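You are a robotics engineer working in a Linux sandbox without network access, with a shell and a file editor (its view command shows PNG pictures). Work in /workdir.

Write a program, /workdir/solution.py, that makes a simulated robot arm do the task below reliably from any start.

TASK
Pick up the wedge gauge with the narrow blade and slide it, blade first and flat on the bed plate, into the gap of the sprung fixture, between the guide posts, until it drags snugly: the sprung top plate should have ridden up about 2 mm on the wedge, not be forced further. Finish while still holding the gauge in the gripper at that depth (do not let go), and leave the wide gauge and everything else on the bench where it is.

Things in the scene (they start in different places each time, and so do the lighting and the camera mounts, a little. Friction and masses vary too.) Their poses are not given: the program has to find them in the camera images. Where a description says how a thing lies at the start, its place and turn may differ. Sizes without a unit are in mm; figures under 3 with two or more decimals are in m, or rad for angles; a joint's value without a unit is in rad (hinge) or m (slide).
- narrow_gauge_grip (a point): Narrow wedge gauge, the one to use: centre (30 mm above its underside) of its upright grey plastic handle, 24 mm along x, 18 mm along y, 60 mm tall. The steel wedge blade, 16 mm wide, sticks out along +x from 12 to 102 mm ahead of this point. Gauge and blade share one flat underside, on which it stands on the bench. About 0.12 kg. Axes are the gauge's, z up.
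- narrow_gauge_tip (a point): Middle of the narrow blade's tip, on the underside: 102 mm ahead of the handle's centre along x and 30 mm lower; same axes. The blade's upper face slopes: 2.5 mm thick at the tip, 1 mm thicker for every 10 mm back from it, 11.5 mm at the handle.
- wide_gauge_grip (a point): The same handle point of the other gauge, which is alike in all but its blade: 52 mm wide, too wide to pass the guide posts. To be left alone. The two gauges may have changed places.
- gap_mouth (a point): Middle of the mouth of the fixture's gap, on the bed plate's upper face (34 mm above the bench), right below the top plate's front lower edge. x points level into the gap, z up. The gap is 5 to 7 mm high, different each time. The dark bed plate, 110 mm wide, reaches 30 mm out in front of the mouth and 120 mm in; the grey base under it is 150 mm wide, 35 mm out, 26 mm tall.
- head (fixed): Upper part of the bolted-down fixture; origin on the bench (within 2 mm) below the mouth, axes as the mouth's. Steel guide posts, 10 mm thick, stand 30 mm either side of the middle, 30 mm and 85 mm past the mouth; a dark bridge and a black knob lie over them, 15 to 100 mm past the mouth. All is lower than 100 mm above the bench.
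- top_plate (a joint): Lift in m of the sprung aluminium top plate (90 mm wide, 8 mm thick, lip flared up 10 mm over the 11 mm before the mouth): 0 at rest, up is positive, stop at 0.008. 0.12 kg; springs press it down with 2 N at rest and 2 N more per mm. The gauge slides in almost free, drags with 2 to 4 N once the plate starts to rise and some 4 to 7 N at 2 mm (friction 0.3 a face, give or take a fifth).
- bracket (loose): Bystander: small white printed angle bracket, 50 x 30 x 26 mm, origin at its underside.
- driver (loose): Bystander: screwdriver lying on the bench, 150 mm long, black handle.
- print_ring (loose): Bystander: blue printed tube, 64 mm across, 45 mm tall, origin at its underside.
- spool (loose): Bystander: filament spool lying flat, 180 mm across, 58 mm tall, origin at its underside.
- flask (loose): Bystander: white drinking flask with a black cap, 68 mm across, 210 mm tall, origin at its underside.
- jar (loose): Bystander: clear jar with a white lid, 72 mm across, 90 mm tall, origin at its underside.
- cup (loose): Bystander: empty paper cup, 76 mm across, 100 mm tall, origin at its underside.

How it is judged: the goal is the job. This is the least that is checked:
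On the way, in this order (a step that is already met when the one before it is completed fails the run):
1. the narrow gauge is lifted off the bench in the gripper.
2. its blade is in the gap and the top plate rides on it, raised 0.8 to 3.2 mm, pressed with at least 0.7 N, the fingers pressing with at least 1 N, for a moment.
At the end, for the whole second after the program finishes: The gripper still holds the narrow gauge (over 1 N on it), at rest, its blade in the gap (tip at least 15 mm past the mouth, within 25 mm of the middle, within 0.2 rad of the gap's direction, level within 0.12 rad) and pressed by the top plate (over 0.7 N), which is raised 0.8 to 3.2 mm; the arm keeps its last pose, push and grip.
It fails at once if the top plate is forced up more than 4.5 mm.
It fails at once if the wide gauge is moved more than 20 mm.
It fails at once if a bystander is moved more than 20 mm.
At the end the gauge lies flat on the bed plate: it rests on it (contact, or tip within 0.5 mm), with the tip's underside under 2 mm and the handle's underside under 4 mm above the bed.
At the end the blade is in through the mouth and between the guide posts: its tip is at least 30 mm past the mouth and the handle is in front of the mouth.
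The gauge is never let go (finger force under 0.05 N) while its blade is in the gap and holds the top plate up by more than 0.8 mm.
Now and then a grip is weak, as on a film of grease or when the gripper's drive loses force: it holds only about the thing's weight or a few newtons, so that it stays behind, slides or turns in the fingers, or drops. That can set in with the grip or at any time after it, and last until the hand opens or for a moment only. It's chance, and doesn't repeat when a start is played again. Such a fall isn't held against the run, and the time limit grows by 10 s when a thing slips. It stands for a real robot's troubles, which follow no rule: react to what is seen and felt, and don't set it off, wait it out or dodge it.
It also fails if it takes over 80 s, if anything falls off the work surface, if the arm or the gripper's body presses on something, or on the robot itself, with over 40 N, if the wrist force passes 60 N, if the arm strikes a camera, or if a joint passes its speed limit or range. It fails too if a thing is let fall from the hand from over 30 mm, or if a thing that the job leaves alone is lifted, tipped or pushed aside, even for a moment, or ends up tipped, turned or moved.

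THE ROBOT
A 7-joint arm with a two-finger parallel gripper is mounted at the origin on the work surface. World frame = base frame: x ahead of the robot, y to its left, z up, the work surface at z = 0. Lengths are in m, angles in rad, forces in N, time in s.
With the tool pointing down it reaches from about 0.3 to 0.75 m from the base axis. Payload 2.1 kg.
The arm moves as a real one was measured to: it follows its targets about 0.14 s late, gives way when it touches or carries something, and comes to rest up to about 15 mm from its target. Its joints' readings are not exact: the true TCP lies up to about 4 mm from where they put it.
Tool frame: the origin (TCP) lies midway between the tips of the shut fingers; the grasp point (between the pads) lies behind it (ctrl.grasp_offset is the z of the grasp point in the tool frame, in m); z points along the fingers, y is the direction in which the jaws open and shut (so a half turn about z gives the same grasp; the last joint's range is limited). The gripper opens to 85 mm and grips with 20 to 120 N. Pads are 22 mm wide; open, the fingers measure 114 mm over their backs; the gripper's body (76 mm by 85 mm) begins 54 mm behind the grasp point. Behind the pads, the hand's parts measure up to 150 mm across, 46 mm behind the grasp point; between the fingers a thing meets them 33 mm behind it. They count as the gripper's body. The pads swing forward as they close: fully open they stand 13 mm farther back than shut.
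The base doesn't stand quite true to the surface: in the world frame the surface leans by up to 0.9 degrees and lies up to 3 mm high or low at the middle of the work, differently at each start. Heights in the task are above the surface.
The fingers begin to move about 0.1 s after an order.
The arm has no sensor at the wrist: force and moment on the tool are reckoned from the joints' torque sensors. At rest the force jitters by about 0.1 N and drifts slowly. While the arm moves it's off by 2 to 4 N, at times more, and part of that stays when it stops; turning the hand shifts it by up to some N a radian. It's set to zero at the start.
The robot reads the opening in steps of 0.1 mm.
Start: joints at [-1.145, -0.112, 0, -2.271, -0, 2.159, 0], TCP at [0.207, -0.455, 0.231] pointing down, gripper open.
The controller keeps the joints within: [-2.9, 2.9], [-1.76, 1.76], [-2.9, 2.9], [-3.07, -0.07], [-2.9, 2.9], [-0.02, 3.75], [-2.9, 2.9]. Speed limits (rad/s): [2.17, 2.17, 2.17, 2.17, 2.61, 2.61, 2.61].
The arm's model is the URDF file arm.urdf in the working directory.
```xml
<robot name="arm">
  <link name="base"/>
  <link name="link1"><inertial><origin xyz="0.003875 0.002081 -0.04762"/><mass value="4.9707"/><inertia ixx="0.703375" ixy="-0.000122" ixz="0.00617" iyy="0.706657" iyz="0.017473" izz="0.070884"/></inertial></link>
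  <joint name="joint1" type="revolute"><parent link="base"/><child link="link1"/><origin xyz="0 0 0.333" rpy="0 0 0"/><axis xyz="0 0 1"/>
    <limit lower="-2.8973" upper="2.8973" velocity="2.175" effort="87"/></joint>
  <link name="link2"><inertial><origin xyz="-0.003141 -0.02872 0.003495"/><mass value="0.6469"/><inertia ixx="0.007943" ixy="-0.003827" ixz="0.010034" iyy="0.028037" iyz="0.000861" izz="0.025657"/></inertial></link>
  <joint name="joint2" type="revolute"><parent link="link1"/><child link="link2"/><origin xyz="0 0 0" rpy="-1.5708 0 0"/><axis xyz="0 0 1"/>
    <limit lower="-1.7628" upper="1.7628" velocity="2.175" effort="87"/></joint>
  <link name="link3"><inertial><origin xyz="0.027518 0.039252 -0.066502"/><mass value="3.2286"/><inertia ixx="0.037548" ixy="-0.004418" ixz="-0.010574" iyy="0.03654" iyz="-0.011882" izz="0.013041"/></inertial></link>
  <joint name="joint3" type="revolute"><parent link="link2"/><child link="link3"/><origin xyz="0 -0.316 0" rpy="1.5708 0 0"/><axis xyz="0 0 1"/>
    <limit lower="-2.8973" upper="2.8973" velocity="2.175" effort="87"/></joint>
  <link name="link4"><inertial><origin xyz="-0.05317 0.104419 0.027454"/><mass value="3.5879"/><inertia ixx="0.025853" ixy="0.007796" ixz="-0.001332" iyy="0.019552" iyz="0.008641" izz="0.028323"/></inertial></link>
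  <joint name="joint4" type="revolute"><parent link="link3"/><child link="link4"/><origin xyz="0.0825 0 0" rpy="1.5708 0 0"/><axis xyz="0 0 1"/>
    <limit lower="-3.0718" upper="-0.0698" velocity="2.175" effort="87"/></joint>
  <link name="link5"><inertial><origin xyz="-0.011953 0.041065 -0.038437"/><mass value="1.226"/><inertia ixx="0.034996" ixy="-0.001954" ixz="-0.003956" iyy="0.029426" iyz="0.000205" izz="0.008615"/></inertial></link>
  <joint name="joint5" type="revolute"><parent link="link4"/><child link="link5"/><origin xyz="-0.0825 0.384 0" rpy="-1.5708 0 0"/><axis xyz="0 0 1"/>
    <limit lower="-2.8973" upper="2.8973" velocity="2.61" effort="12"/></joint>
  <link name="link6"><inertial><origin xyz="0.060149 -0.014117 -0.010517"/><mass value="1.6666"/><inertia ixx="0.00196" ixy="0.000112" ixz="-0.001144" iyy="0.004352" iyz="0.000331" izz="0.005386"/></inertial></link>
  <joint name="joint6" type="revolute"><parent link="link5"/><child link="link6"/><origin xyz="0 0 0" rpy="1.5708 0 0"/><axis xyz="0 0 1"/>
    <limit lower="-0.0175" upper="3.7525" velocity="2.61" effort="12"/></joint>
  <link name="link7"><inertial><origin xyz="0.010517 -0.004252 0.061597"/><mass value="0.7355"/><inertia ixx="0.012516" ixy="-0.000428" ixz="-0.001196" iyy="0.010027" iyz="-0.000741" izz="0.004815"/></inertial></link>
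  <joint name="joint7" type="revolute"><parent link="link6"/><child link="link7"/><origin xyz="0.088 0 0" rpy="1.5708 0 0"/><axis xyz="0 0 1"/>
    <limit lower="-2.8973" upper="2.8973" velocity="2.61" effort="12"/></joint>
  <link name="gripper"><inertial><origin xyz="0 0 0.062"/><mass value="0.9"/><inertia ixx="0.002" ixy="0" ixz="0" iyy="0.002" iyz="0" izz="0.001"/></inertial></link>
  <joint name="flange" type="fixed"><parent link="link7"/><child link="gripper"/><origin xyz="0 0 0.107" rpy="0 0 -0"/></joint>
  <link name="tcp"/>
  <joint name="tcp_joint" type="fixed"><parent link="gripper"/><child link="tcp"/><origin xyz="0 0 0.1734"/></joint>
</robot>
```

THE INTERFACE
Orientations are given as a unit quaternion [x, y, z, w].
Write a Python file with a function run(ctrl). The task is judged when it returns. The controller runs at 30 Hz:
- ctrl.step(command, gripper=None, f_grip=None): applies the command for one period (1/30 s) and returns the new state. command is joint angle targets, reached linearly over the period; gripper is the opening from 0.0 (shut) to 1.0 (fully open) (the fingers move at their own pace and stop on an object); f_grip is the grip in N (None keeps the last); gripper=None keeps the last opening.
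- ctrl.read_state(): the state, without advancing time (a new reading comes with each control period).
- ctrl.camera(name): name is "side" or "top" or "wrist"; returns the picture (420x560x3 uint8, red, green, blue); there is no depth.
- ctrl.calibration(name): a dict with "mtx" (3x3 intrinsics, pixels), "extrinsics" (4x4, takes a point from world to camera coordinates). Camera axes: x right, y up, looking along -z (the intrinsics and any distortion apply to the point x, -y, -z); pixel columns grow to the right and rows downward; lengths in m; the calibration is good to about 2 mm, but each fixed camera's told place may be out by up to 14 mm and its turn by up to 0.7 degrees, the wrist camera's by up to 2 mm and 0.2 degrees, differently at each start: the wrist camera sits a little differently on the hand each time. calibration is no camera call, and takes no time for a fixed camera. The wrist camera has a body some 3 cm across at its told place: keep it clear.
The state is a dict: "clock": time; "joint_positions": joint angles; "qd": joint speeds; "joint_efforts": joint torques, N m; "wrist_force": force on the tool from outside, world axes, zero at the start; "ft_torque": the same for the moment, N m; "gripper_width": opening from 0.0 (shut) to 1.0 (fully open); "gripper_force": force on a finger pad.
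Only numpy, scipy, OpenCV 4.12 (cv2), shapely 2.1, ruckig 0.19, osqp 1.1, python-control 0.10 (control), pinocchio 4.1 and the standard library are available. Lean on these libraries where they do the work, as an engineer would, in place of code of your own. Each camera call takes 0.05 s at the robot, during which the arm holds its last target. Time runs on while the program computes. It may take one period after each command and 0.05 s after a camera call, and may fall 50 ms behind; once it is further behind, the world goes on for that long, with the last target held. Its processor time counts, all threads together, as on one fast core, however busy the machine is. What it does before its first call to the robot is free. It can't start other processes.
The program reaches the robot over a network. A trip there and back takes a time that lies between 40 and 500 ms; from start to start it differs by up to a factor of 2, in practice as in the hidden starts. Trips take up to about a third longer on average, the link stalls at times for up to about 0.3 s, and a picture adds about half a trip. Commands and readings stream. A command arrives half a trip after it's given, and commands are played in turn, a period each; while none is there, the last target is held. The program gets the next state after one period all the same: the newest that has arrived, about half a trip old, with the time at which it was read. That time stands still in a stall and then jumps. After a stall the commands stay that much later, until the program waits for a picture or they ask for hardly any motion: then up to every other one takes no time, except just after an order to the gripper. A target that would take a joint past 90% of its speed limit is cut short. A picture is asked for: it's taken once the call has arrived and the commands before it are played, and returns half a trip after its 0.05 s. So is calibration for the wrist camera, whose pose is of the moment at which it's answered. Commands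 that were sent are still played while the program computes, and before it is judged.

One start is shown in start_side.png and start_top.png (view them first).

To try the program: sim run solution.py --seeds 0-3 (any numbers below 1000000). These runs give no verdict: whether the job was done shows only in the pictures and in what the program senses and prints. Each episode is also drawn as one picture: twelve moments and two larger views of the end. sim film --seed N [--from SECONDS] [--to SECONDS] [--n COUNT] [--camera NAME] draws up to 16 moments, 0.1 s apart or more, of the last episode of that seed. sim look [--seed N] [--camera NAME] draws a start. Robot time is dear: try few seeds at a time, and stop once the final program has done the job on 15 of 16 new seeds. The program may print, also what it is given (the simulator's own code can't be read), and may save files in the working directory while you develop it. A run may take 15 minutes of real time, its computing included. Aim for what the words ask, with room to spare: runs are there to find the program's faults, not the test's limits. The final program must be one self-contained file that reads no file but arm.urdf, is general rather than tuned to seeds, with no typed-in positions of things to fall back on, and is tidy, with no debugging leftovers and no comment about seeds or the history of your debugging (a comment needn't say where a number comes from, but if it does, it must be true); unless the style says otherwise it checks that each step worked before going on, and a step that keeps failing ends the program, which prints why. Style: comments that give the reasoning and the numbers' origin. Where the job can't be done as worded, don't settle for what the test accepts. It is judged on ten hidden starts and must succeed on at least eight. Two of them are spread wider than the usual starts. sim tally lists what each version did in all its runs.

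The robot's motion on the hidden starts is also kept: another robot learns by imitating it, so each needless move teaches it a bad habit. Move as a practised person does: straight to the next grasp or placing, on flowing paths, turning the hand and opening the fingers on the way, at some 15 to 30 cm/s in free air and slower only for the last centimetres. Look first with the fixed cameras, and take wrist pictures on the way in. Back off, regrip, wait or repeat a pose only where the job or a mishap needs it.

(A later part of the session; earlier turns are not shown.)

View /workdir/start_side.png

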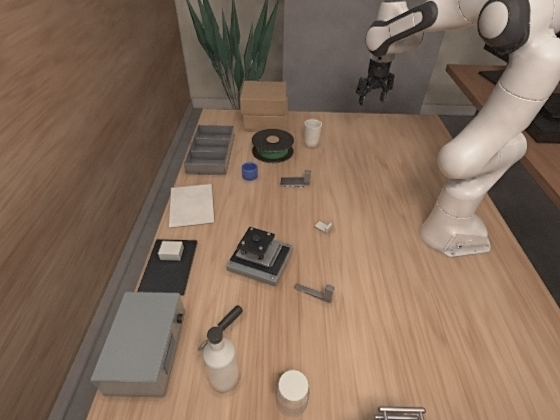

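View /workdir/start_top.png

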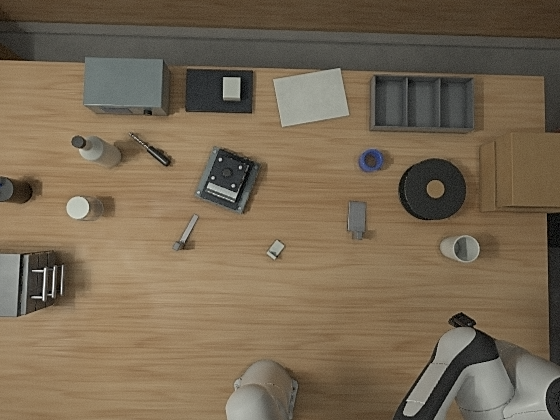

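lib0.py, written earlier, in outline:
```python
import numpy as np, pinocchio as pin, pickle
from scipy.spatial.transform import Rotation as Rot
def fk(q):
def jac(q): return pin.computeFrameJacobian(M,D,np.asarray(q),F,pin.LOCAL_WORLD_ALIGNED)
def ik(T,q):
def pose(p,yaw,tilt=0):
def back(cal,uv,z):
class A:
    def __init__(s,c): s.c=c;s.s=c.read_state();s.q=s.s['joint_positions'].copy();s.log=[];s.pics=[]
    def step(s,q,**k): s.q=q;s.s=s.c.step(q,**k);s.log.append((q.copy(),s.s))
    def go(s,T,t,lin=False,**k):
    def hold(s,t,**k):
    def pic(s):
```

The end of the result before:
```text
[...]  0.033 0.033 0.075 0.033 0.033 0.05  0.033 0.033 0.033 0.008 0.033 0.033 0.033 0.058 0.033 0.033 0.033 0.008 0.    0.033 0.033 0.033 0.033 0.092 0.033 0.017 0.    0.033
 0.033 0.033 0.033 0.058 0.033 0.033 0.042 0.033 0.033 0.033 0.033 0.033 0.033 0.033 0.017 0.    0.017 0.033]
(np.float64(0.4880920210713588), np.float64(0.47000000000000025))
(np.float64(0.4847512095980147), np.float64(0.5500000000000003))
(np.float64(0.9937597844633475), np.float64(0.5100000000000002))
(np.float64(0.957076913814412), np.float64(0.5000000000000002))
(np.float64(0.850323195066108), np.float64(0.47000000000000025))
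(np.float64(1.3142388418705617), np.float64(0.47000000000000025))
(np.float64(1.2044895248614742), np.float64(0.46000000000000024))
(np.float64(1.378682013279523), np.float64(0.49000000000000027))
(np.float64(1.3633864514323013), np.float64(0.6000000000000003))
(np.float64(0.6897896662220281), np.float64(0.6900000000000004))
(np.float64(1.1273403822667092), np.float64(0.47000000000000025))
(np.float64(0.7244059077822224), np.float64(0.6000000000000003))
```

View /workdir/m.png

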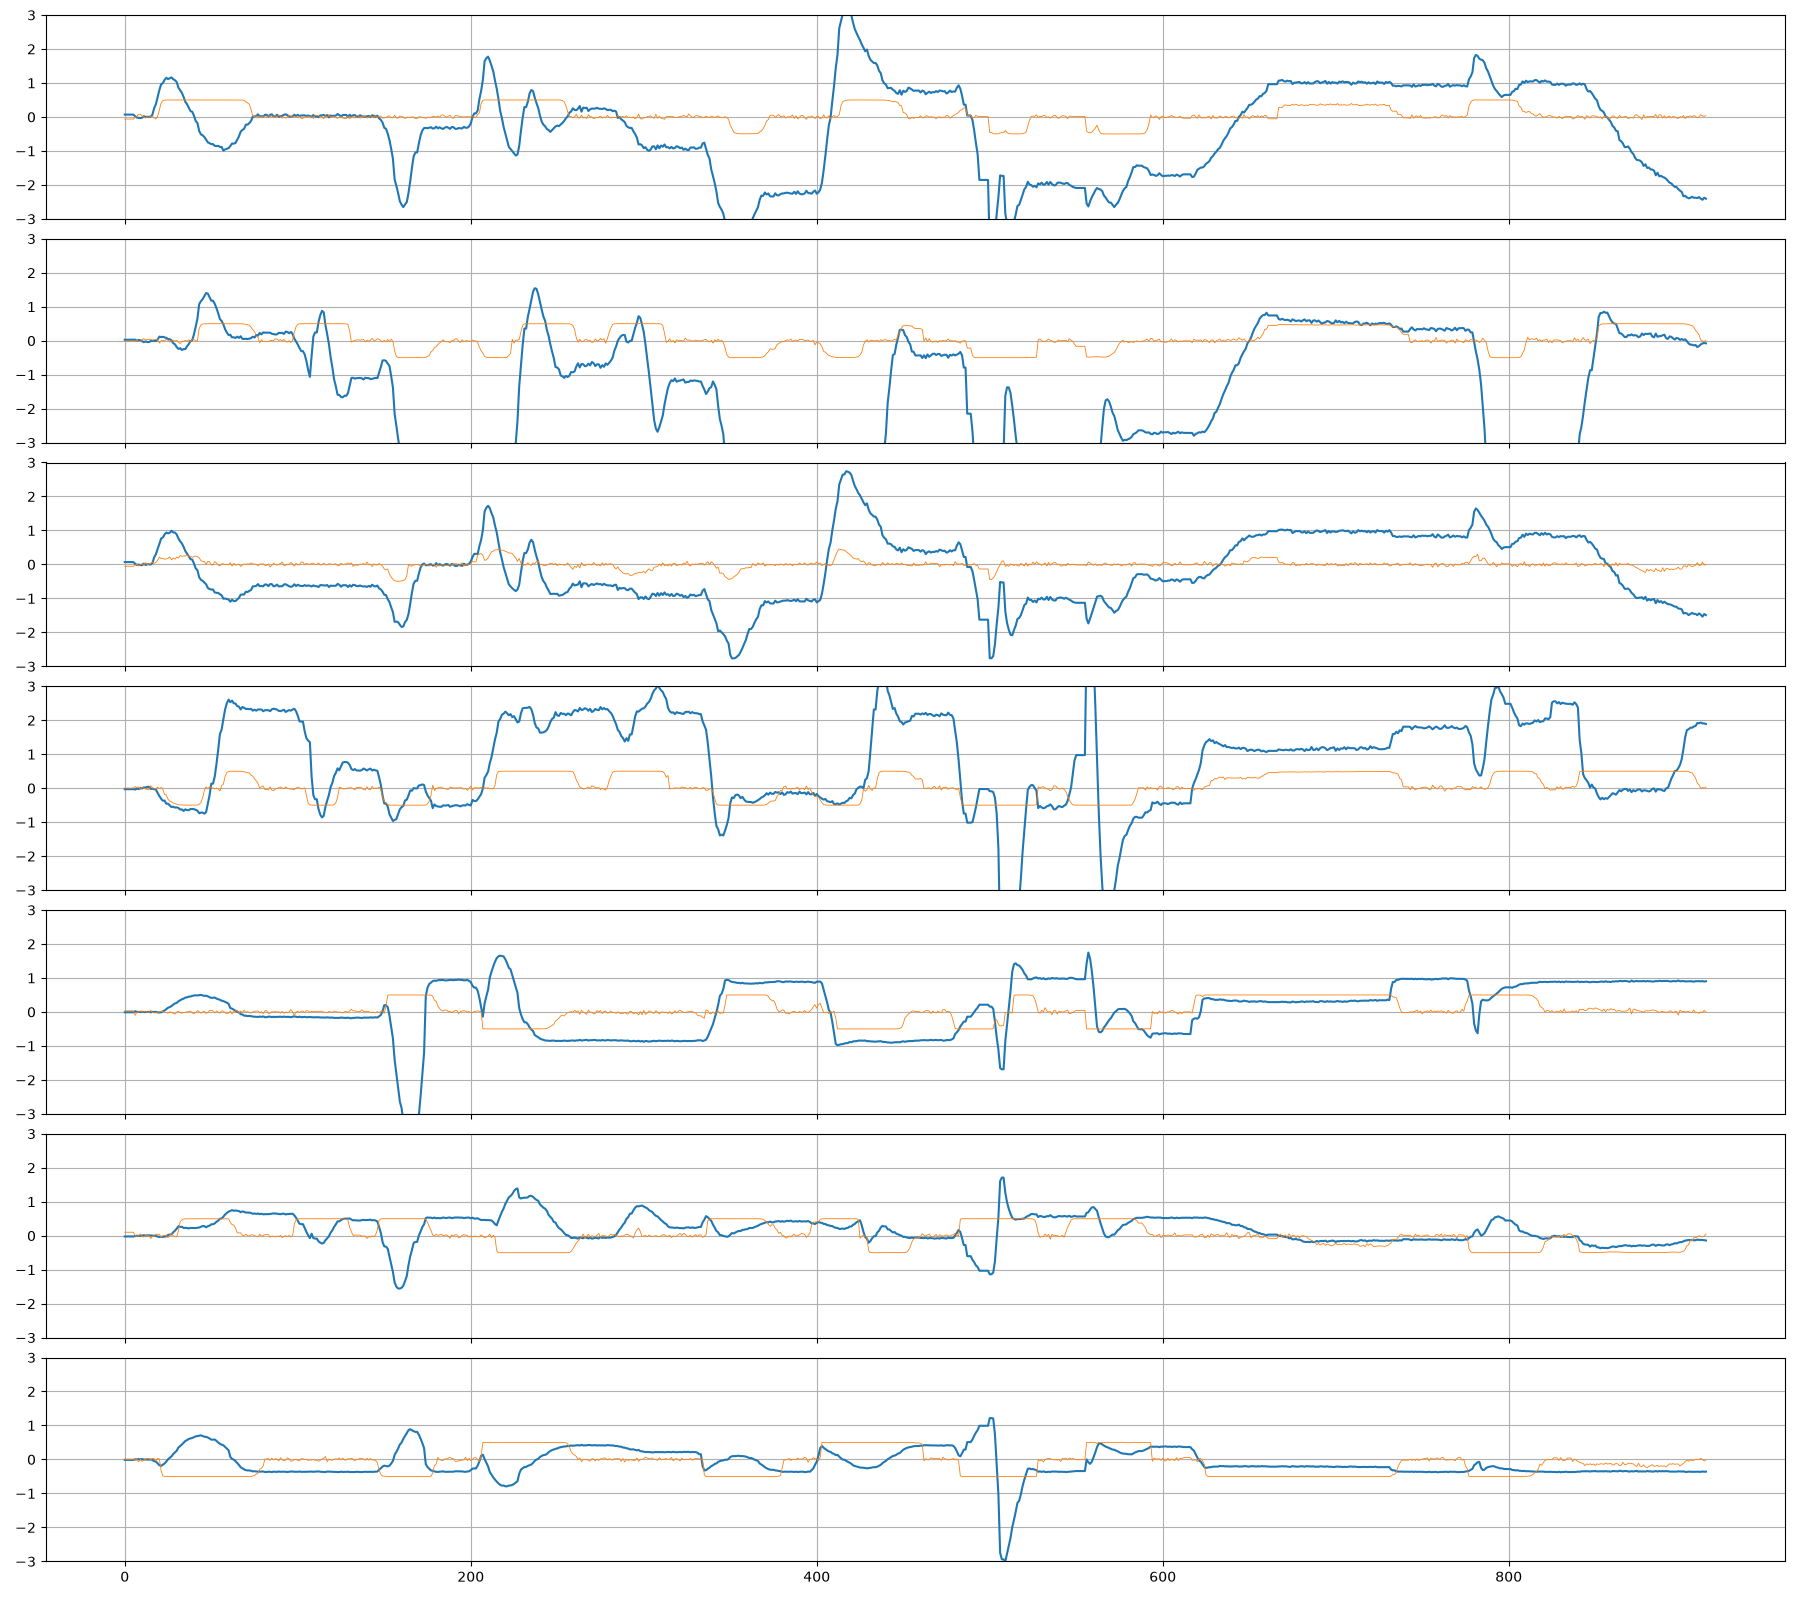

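```bash
cd /workdir; cat > id2.py <<'E'
import sys,pickle,numpy as np,matplotlib;matplotlib.use('Agg');import matplotlib.pyplot as P
from lib0 import *
from scipy.optimize import least_squares
np.set_printoptions(precision=3,suppress=True,linewidth=170)
l,p=pickle.load(open(sys.argv[1],'rb'))
t=np.array([s['clock'] for q,s in l]);Q=np.array([q for q,s in l]);Qm=np.array([s['joint_positions'] for q,s in l]);V=np.array([s['qd'] for q,s in l])
G=M.getFrameId('gripper')
Kq=np.array([40,30,50,25,35,25,10.]);Dq=np.array([4,6,5,5,3,2,1.])
J=np.array([pin.computeFrameJacobian(M,D,q,G,pin.LOCAL_WORLD_ALIGNED) for q in Qm])
Jt=np.array([jac(q) for q in Qm])
from scipy.ndimage import gaussian_filter1d as gf
tu,iu=np.unique(t,return_index=True);tt=np.arange(0,t[-1],1/120)
Acc=np.array([np.interp(t,tt,gf(np.interp(tt,tu,V[iu,j]),4,order=1)*120) for j in range(7)]).T
MA=np.array([pin.rnea(M,D,q,v,a)-pin.rnea(M,D,q,0*v,0*a) for q,v,a in zip(Qm,V,Acc)])
ends=[0]+[x[4] for x in p]
def model(x):
    kx,kr,dx,dr,al=x[:5];fc=x[5:12];b=x[12:19];fv=x[19:26];ar=x[26];ds=x[27:]
    C=np.zeros_like(Q)
    for (i0,i1),d in zip(zip(ends,ends[1:]),ds):
        k=np.arange(i0,i1);off=np.percentile(t[k][8:]-k[8:]/30,80);tp=off+k/30
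        C[k]=np.array([np.interp(t[k],tp+d,Q[k,j]) for j in range(7)]).T
    e=C-Qm;JJ=J+al*(Jt-J)
    w=np.einsum('nij,nj->ni',JJ,e)*np.repeat([kx,kr],3)-np.einsum('nij,nj->ni',JJ,V)*np.repeat([dx,dr],3)
    return Kq*e-(Dq+fv)*V+np.einsum('nij,ni->nj',JJ,w)-MA-ar*Acc-b,fc
mv=np.abs(V)>.012;mv[480:600]=False
def res(x):
    tau,fc=model(x);return (tau-fc*np.sign(V))[mv]
x=np.r_[400,15,37,2,0,np.ones(7),np.zeros(15),np.full(len(p),.47)]
r=least_squares(res,x,loss='soft_l1',f_scale=.05,x_scale='jac');x=r.x
print(x[:5],x[5:12],x[12:19],x[19:27],x[27:],np.median(abs(r.fun)),sep='\n')
TA,fc=model(x)
f,a=P.subplots(7,1,figsize=(18,16),sharex=True)
for j in range(7): a[j].plot(TA[:,j]);a[j].plot(np.tanh(V[:,j]*150)*fc[j],lw=.6);a[j].grid();a[j].set_ylim(-2.5,2.5)
P.tight_layout();P.savefig('m.png')
E
python3 id2.py d/p1.pkl
```

View /workdir/m.png

```text
[314.974  15.461  28.108   2.149   0.068]
[1.046 1.374 0.423 0.656 0.914 0.36  0.409]
[-0.453 -0.915 -0.085  0.331  0.043  0.027  0.032]
[ 1.744 -0.874 -0.271  1.503  0.149  0.31   0.036  0.049]
[  0.414   0.483   0.425   0.434   0.42    0.449   0.44    0.425 108.456   0.541   0.447   0.398]
0.03584131855252848
```

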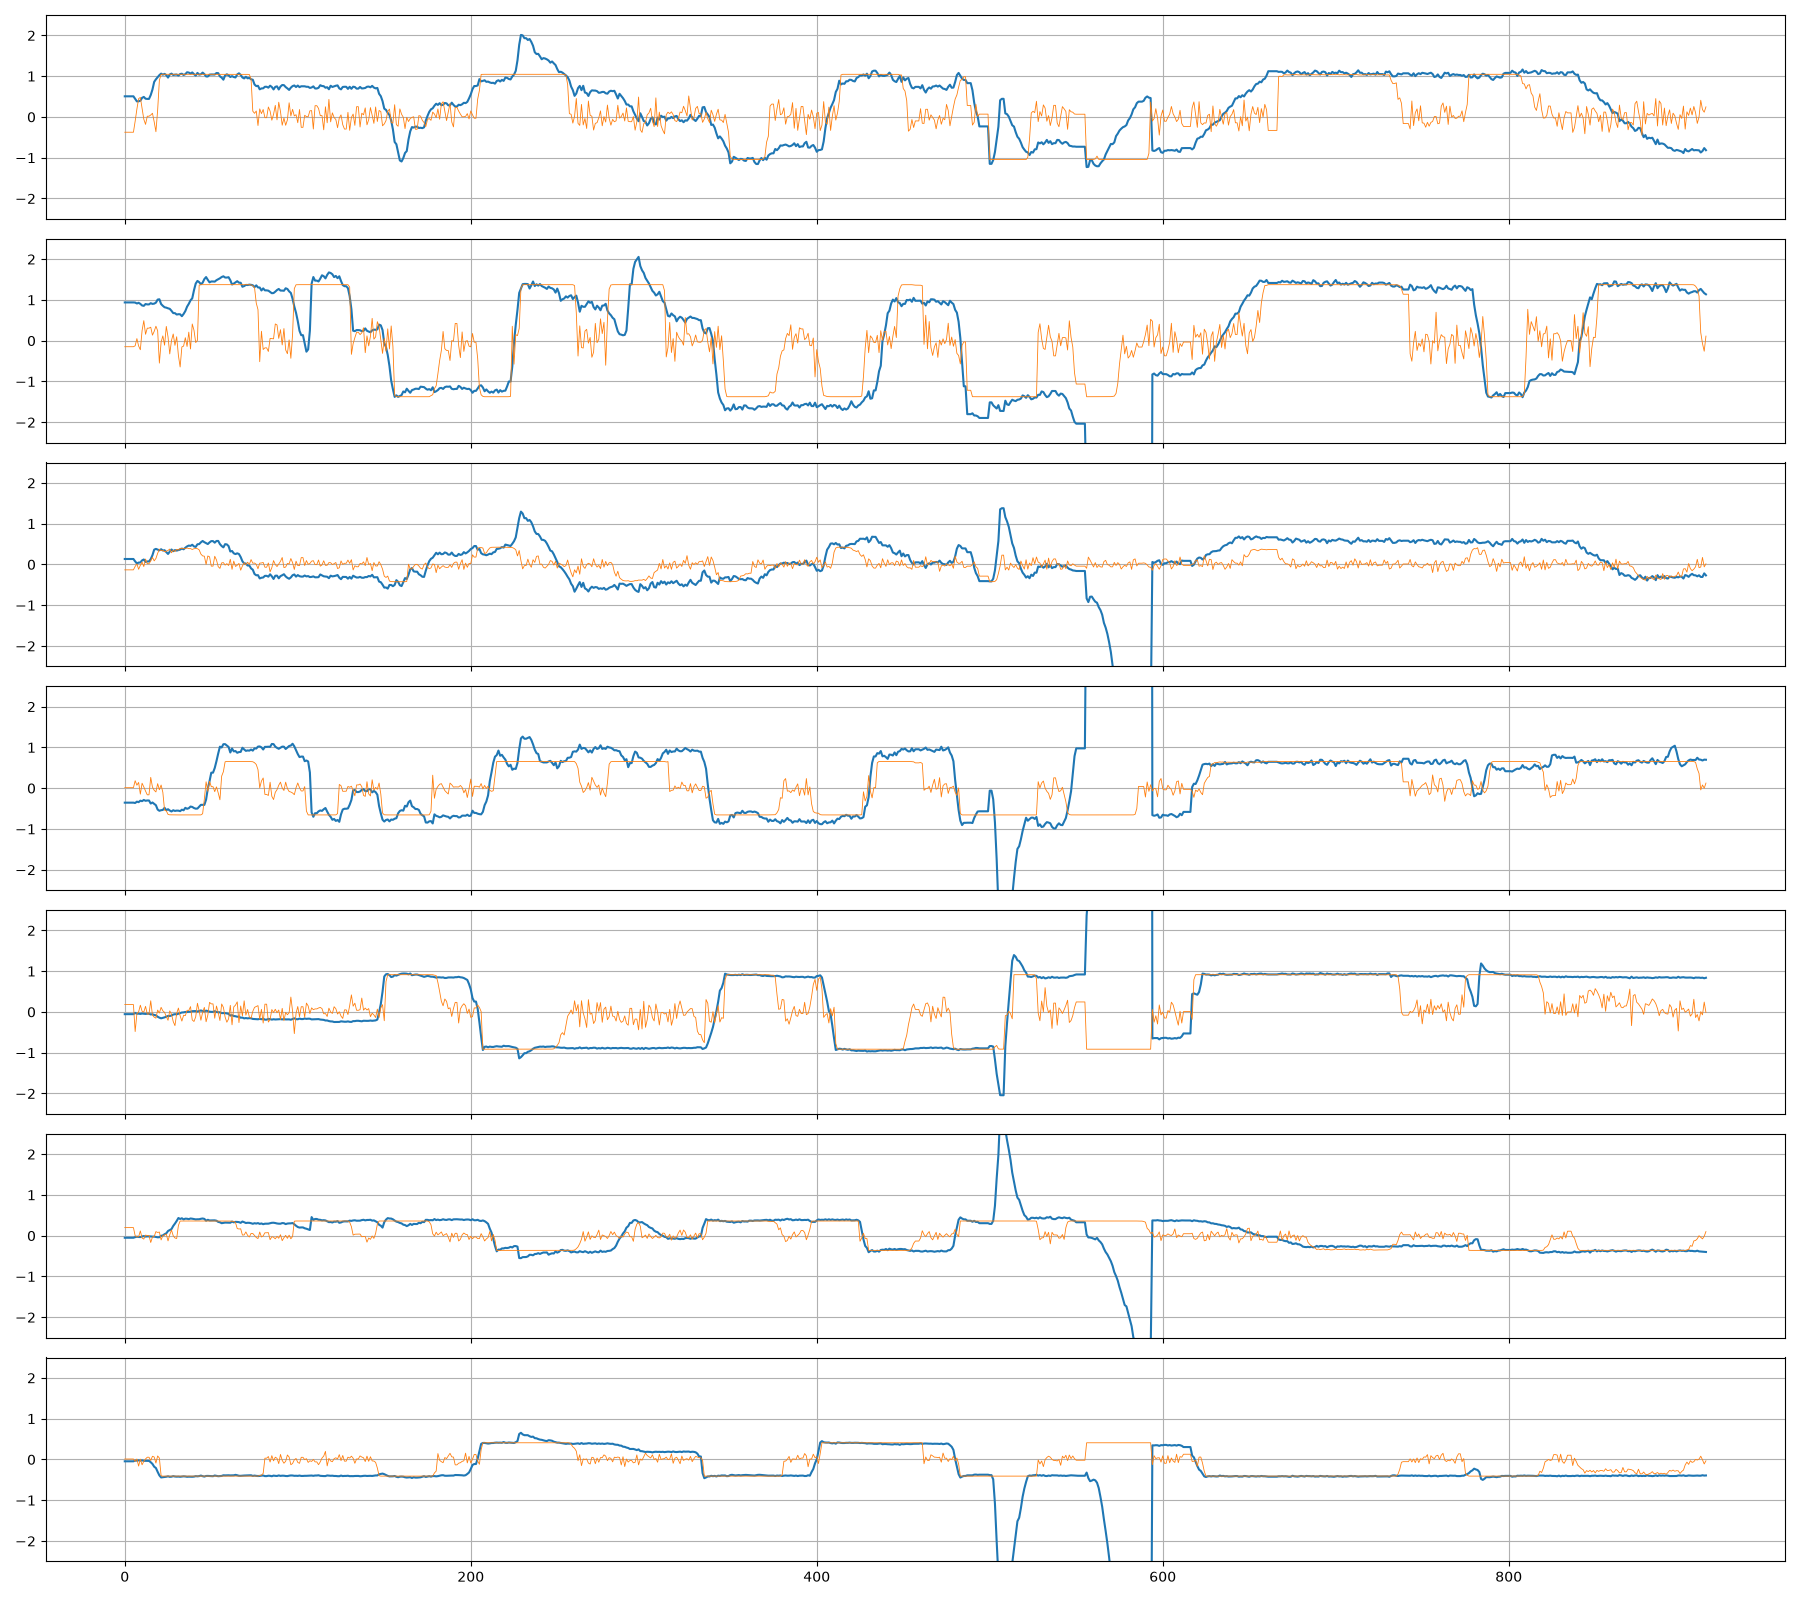

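```bash
cd /workdir; cat > id3.py <<'E'
import sys,pickle,numpy as np,matplotlib;matplotlib.use('Agg');import matplotlib.pyplot as P
from lib0 import *
from scipy.optimize import least_squares
from scipy.ndimage import gaussian_filter1d as gf
np.set_printoptions(precision=3,suppress=True,linewidth=170)
l,p=pickle.load(open(sys.argv[1],'rb'))
t=np.array([s['clock'] for q,s in l]);Q=np.array([q for q,s in l]);Qm=np.array([s['joint_positions'] for q,s in l]);V=np.array([s['qd'] for q,s in l])
G=M.getFrameId('gripper')
Kq=np.array([40,30,50,25,35,25,10.]);Dq=np.array([4,6,5,5,3,2,1.])
J=np.array([pin.computeFrameJacobian(M,D,q,G,pin.LOCAL_WORLD_ALIGNED) for q in Qm])
tu,iu=np.unique(t,return_index=True);tt=np.arange(0,t[-1],1/120)
Acc=np.array([np.interp(t,tt,gf(np.interp(tt,tu,V[iu,j]),4,order=1)*120) for j in range(7)]).T
MA=np.array([pin.rnea(M,D,q,v,a)-pin.rnea(M,D,q,0*v,0*a) for q,v,a in zip(Qm,V,Acc)])
GR=np.array([pin.computeGeneralizedGravity(M,D,q).copy() for q in Qm])
ends=[0]+[x[4] for x in p]
mv=np.abs(V)>.012;mv[480:600]=False;mv[222:262]=False;mv[775:790]=False;mv[100:112]=False
def model(x,fix):
    kx,kr,dx,dr=x[:4] if not fix else (400,15,37,2);fc=x[5:12];b=x[12:19];fv=x[19:26];ar=x[26];ld=x[27:29];ms=x[29:31];ds=x[31:]
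    C=np.zeros_like(Q)
    for (i0,i1),d in zip(zip(ends,ends[1:]),ds):
        k=np.arange(i0,i1);off=np.percentile(t[k][8:]-k[8:]/30,80);tp=off+k/30
        C[k]=np.array([np.interp(t[k],tp+d,Q[k,j]) for j in range(7)]).T
    e=C-Qm
    w=np.einsum('nij,nj->ni',J,e)*np.repeat([kx,kr],3)-np.einsum('nij,nj->ni',J,V)*np.repeat([dx,dr],3)
    w[:,2]-=ms[0]
    return Kq*e-(Dq+fv)*V+np.einsum('nij,ni->nj',J,w)-MA-ar*Acc-b-ms[1]*GR,fc+abs(GR)*np.array([0,ld[0],0,ld[1],0,0,0])
for fix in (0,1):
    def res(x):
        tau,fc=model(x,fix);return np.r_[(tau-fc*np.sign(V))[mv],.01*(x[31:]-.45)]
    x=np.r_[400,15,37,2,0,np.ones(7),np.zeros(19),np.full(len(p),.45)]
    r=least_squares(res,x,loss='soft_l1',f_scale=.05,x_scale='jac');x=r.x
    print(x[:5],x[5:12],x[12:19],x[19:27],x[27:31],x[31:],np.median(abs(r.fun)),r.cost,sep='\n')
E
python3 id3.py d/p1.pkl; python3 -c "
import pickle,cv2,numpy as np
l,p=pickle.load(open('d/p1.pkl','rb'));I=[x[0][...,::-1] for x in p]
Z=lambda i,x,y:cv2.resize(I[i][y:y+220,x:x+220],None,fx=4,fy=4,interpolation=cv2.INTER_CUBIC)
cv2.imwrite('m.png',np.vstack([np.hstack([Z(5,260,0),Z(6,30,0)]),np.hstack([Z(7,200,70),Z(2,130,80)])]))"
```

View /workdir/m.png

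```text
[ 369.783   13.372   31.214    1.737 -340.982]
[1.147 1.314 0.423 0.672 0.865 0.354 0.377]
[-0.525  0.23  -0.118 -0.476  0.017 -0.116  0.029]
[ 1.214  0.713  5.399  0.526 -0.073  0.023 -0.023  0.032]
[0.    0.01  1.285 0.017]
[0.423 0.49  0.434 0.441 0.409 0.458 0.449 0.433 0.45  0.561 0.459 0.41 ]
0.020410284009367258
2.261215064356429
[399.928  48.727  31.566  15.609  15.613]
[1.213 1.421 0.452 0.739 0.886 0.362 0.393]
[-0.54   0.258 -0.147 -0.504  0.014 -0.122  0.028]
[ 0.874  0.525  4.878  0.61   0.002  0.057 -0.001  0.042]
[-0.     0.008  1.503  0.017]
[0.42  0.486 0.431 0.437 0.407 0.454 0.446 0.426 0.45  0.553 0.455 0.404]
0.020172497975408626
2.6214041253437297
```

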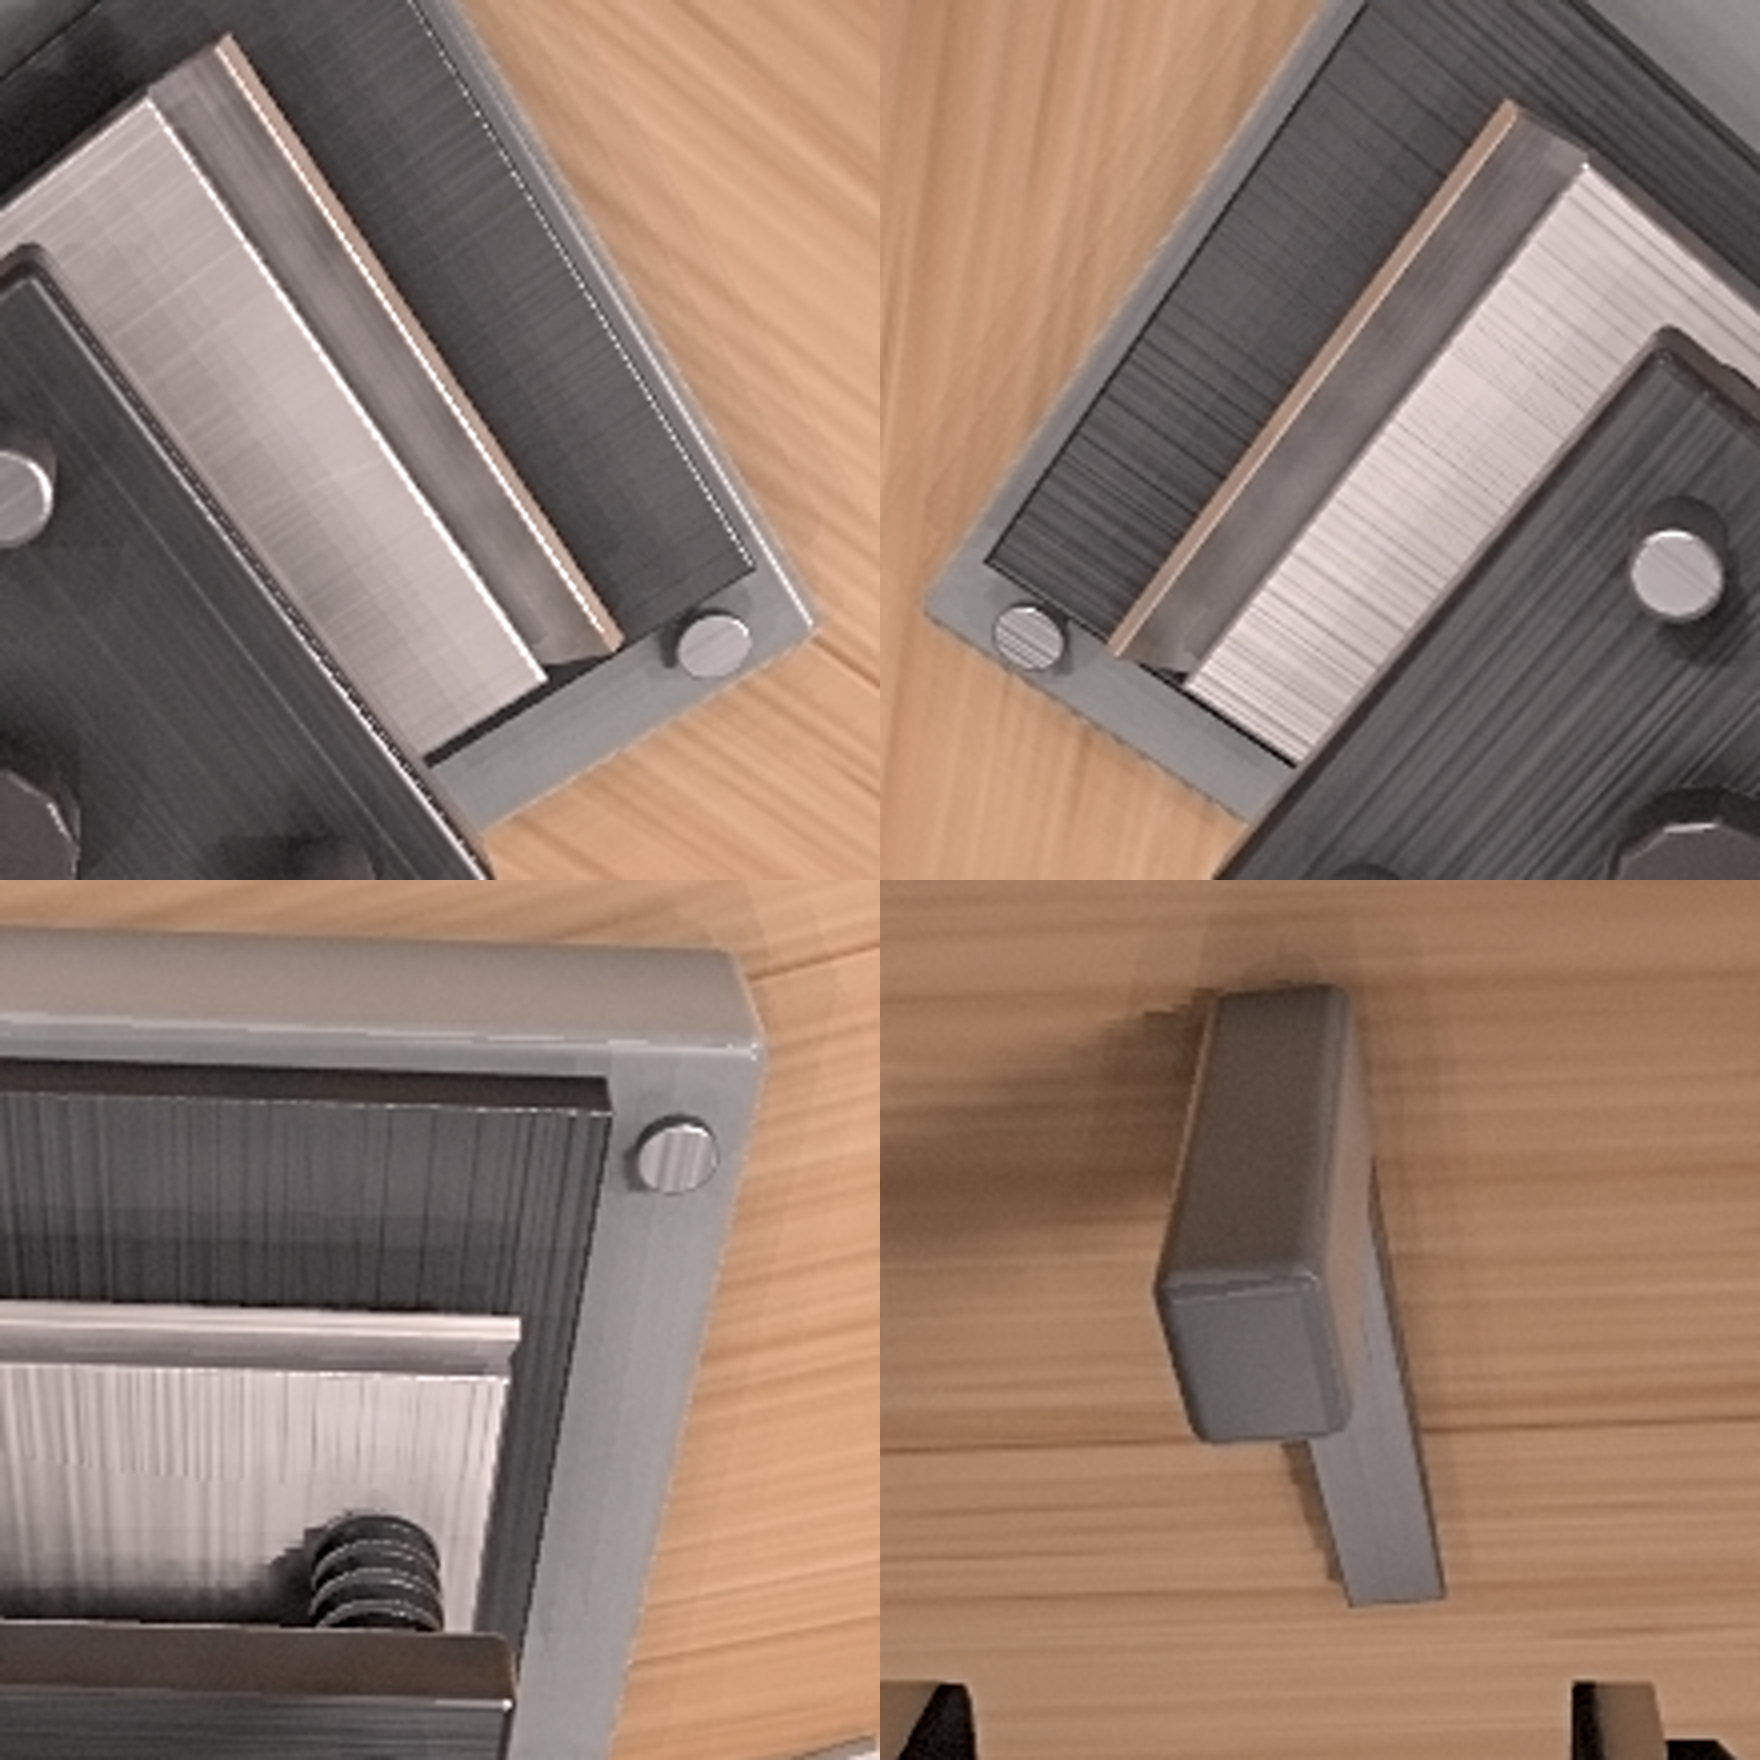

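```bash
cd /workdir; cat > vis.py <<'E'
import cv2
import numpy as np
import pinocchio as pin
MM=1e-3

def frame(p, R=np.eye(3)):
    T = np.eye(4); T[:3, :3], T[:3, 3] = R, p
    return T
def rot(x=0., y=0., z=0.):
    return pin.exp3(np.array([x, y, z], float))
def apply(T, p):
    return p @ T[:3, :3].T + T[:3, 3]

class Prism:
    def __init__(self, name, outline, width, radius=0., rides=False):
        xz = np.array(outline, float) * MM
        self.name, self.radius, self.rides = name, radius * MM, rides
        half = width * MM / 2
        self.corners = np.array([[x, y, z] for y in (-half, half) for x, z in xz])
        along = np.roll(xz, -1, 0) - xz
        along /= np.linalg.norm(along, axis=1)[:, None]
        self.normals = np.array([[dz, 0, -dx] for dx, dz in along] + [[0, -1, 0], [0, 1, 0]])
        self.offsets = (self.corners @ self.normals.T).max(0)
        self.edges = []
        for i in range(4):
            j = (i + 1) % 4
            self.edges += [(i, j, i, 4), (i + 4, j + 4, i, 5), (j, j + 4, i, j)]
    def hides(self, eye, points):
        room = self.offsets - 0.2 * MM - self.normals @ eye
        rate = (points - eye) @ self.normals.T
        t = room / np.where(np.abs(rate) < 1e-12, 1e-12, rate)
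        enter = np.where(rate < 0, t, 0).max(1)
        leave = np.where(rate >= 0, t, 1).min(1)
        return enter < leave

def box(name, x0, x1, z0, z1, width, **kw):
    return Prism(name, [(x0, z0), (x1, z0), (x1, z1), (x0, z1)], width, **kw)

class View:
    def __init__(self, image, mtx, pose):
        self.image, self.mtx, self.pose = image, mtx, pose
        self.rgb = image.astype(np.float32)
        self.free = np.ones(image.shape[:2], bool)
    def project(self, points):
        c = (points - self.pose[:3, 3]) @ self.pose[:3, :3]
        K = self.mtx
        return np.stack([K[0, 2] - K[0, 0] * c[..., 0] / c[..., 2], K[1, 2] + K[1, 1] * c[..., 1] / c[..., 2]], -1)

def edge_points(view, solids, T, spacing=5*MM, blockers=()):
    eye = apply(np.linalg.inv(T), view.pose[:3, 3])
    rows=[];tags=[]
    for si,s in enumerate(solids):
        facing = s.normals @ eye > s.offsets
        for ei,(a, b, f, g) in enumerate(s.edges):
            if not (facing[f] or facing[g]): continue
            A, B = s.corners[a], s.corners[b]
            L = np.linalg.norm(B - A); d=(B-A)/L
            n = int((L - 2*s.radius-2*MM) / spacing)
            if n<1: continue
            out = s.normals[f] + s.normals[g]
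            rim = facing[f] != facing[g]
            bulge = np.cross(d, A - eye) if rim else out
            bulge = bulge / np.linalg.norm(bulge) * np.sign(bulge @ out)
            P = (A + B) / 2 + np.outer((np.arange(n) - (n - 1) / 2) * spacing, d) + s.radius * (bulge - out)
            rows.append(np.c_[P, np.tile(np.r_[d, bulge, rim, si, ei], (n, 1))])
    return np.vstack(rows),eye
E
cat > cal.py <<'E'
from vis import *
import pickle
from scipy.optimize import least_squares
from scipy.ndimage import map_coordinates
np.set_printoptions(precision=3,suppress=True,linewidth=170)
l,p=pickle.load(open('d/p1.pkl','rb'))
V=[View(x[0],x[1]['mtx'],np.linalg.inv(x[1]['extrinsics'])) for x in p]
def tri(obs):
    r=least_squares(lambda X:np.concatenate([V[i].project(X)-uv for i,uv in obs]),[.55,-.1,0]);print(r.x*1e3,r.fun);return r.x
a=tri([(5,(260+754/4,568/4)),(7,(200+611/4,70+232/4)),(4,(345,25))])
b=tri([(6,(30+106/4,563/4)),(7,(121,120)),(4,(131,15))])
yaw=np.arctan2(*(a-b)[[1,0]])-np.pi/2;print(np.linalg.norm(a-b),yaw)
T0=frame((a+b)/2+rot(z=yaw)@[.03,0,0],rot(z=yaw))
names='g lx lz lt px bx0 bx1 bz0 bz1 bw basex r pw'.split()
x0=np.array([6,11,10,3,0,15,100,40,50,90,125,2,90.])
def fixture(x):
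    g,lx,lz,lt,px,bx0,bx1,bz0,bz1,bw,basex,r,pw=x
    n=np.array([lz,lx])/np.hypot(lx,lz)*lt
    return [box('base',-35,basex,-34,-8,150,radius=r),box('bed',-30,120,-8,0,110),box('plate',px,100,g,g+8,pw),
      Prism('lip',[(-lx,g+lz),(0,g),(n[0],g+n[1]),(n[0]-lx,g+lz+n[1])],pw),box('bridge',bx0,bx1,bz0,bz1,bw,radius=1)]
def draw(v,S,T,z=3):
    im=cv2.resize(v.image[...,::-1],None,fx=z,fy=z,interpolation=cv2.INTER_CUBIC)
    E,eye=edge_points(v,S,T,2*MM);ok=~np.any([s.hides(eye,E[:,:3]) &(E[:,10]!=i) for i,s in enumerate(S)],0)
    for u in v.project(apply(T,E[ok,:3])):cv2.circle(im,tuple(np.round((u+.5)*z-.5).astype(int)),1,(0,255,0),-1)
    return im
if __name__=='__main__':
  I=[draw(V[i],fixture(x0),T0)[0:1000,250:1250] if i!=5 else draw(V[i],fixture(x0),T0)[0:1000,400:1400] for i in (4,5,6,7)]
  cv2.imwrite('m.png',np.vstack([np.hstack(I[:2]),np.hstack(I[2:])]))
E
python3 cal.py
```

View /workdir/m.png

```text
[591.871 -49.717  38.116] [-1.378 -1.382  1.924  1.171 -0.49  -1.211]
[ 555.43  -153.801   37.095] [ 1.413 -1.184 -0.317  0.86  -1.035 -1.115]
0.11028348476787657 -0.3367714966556279
```

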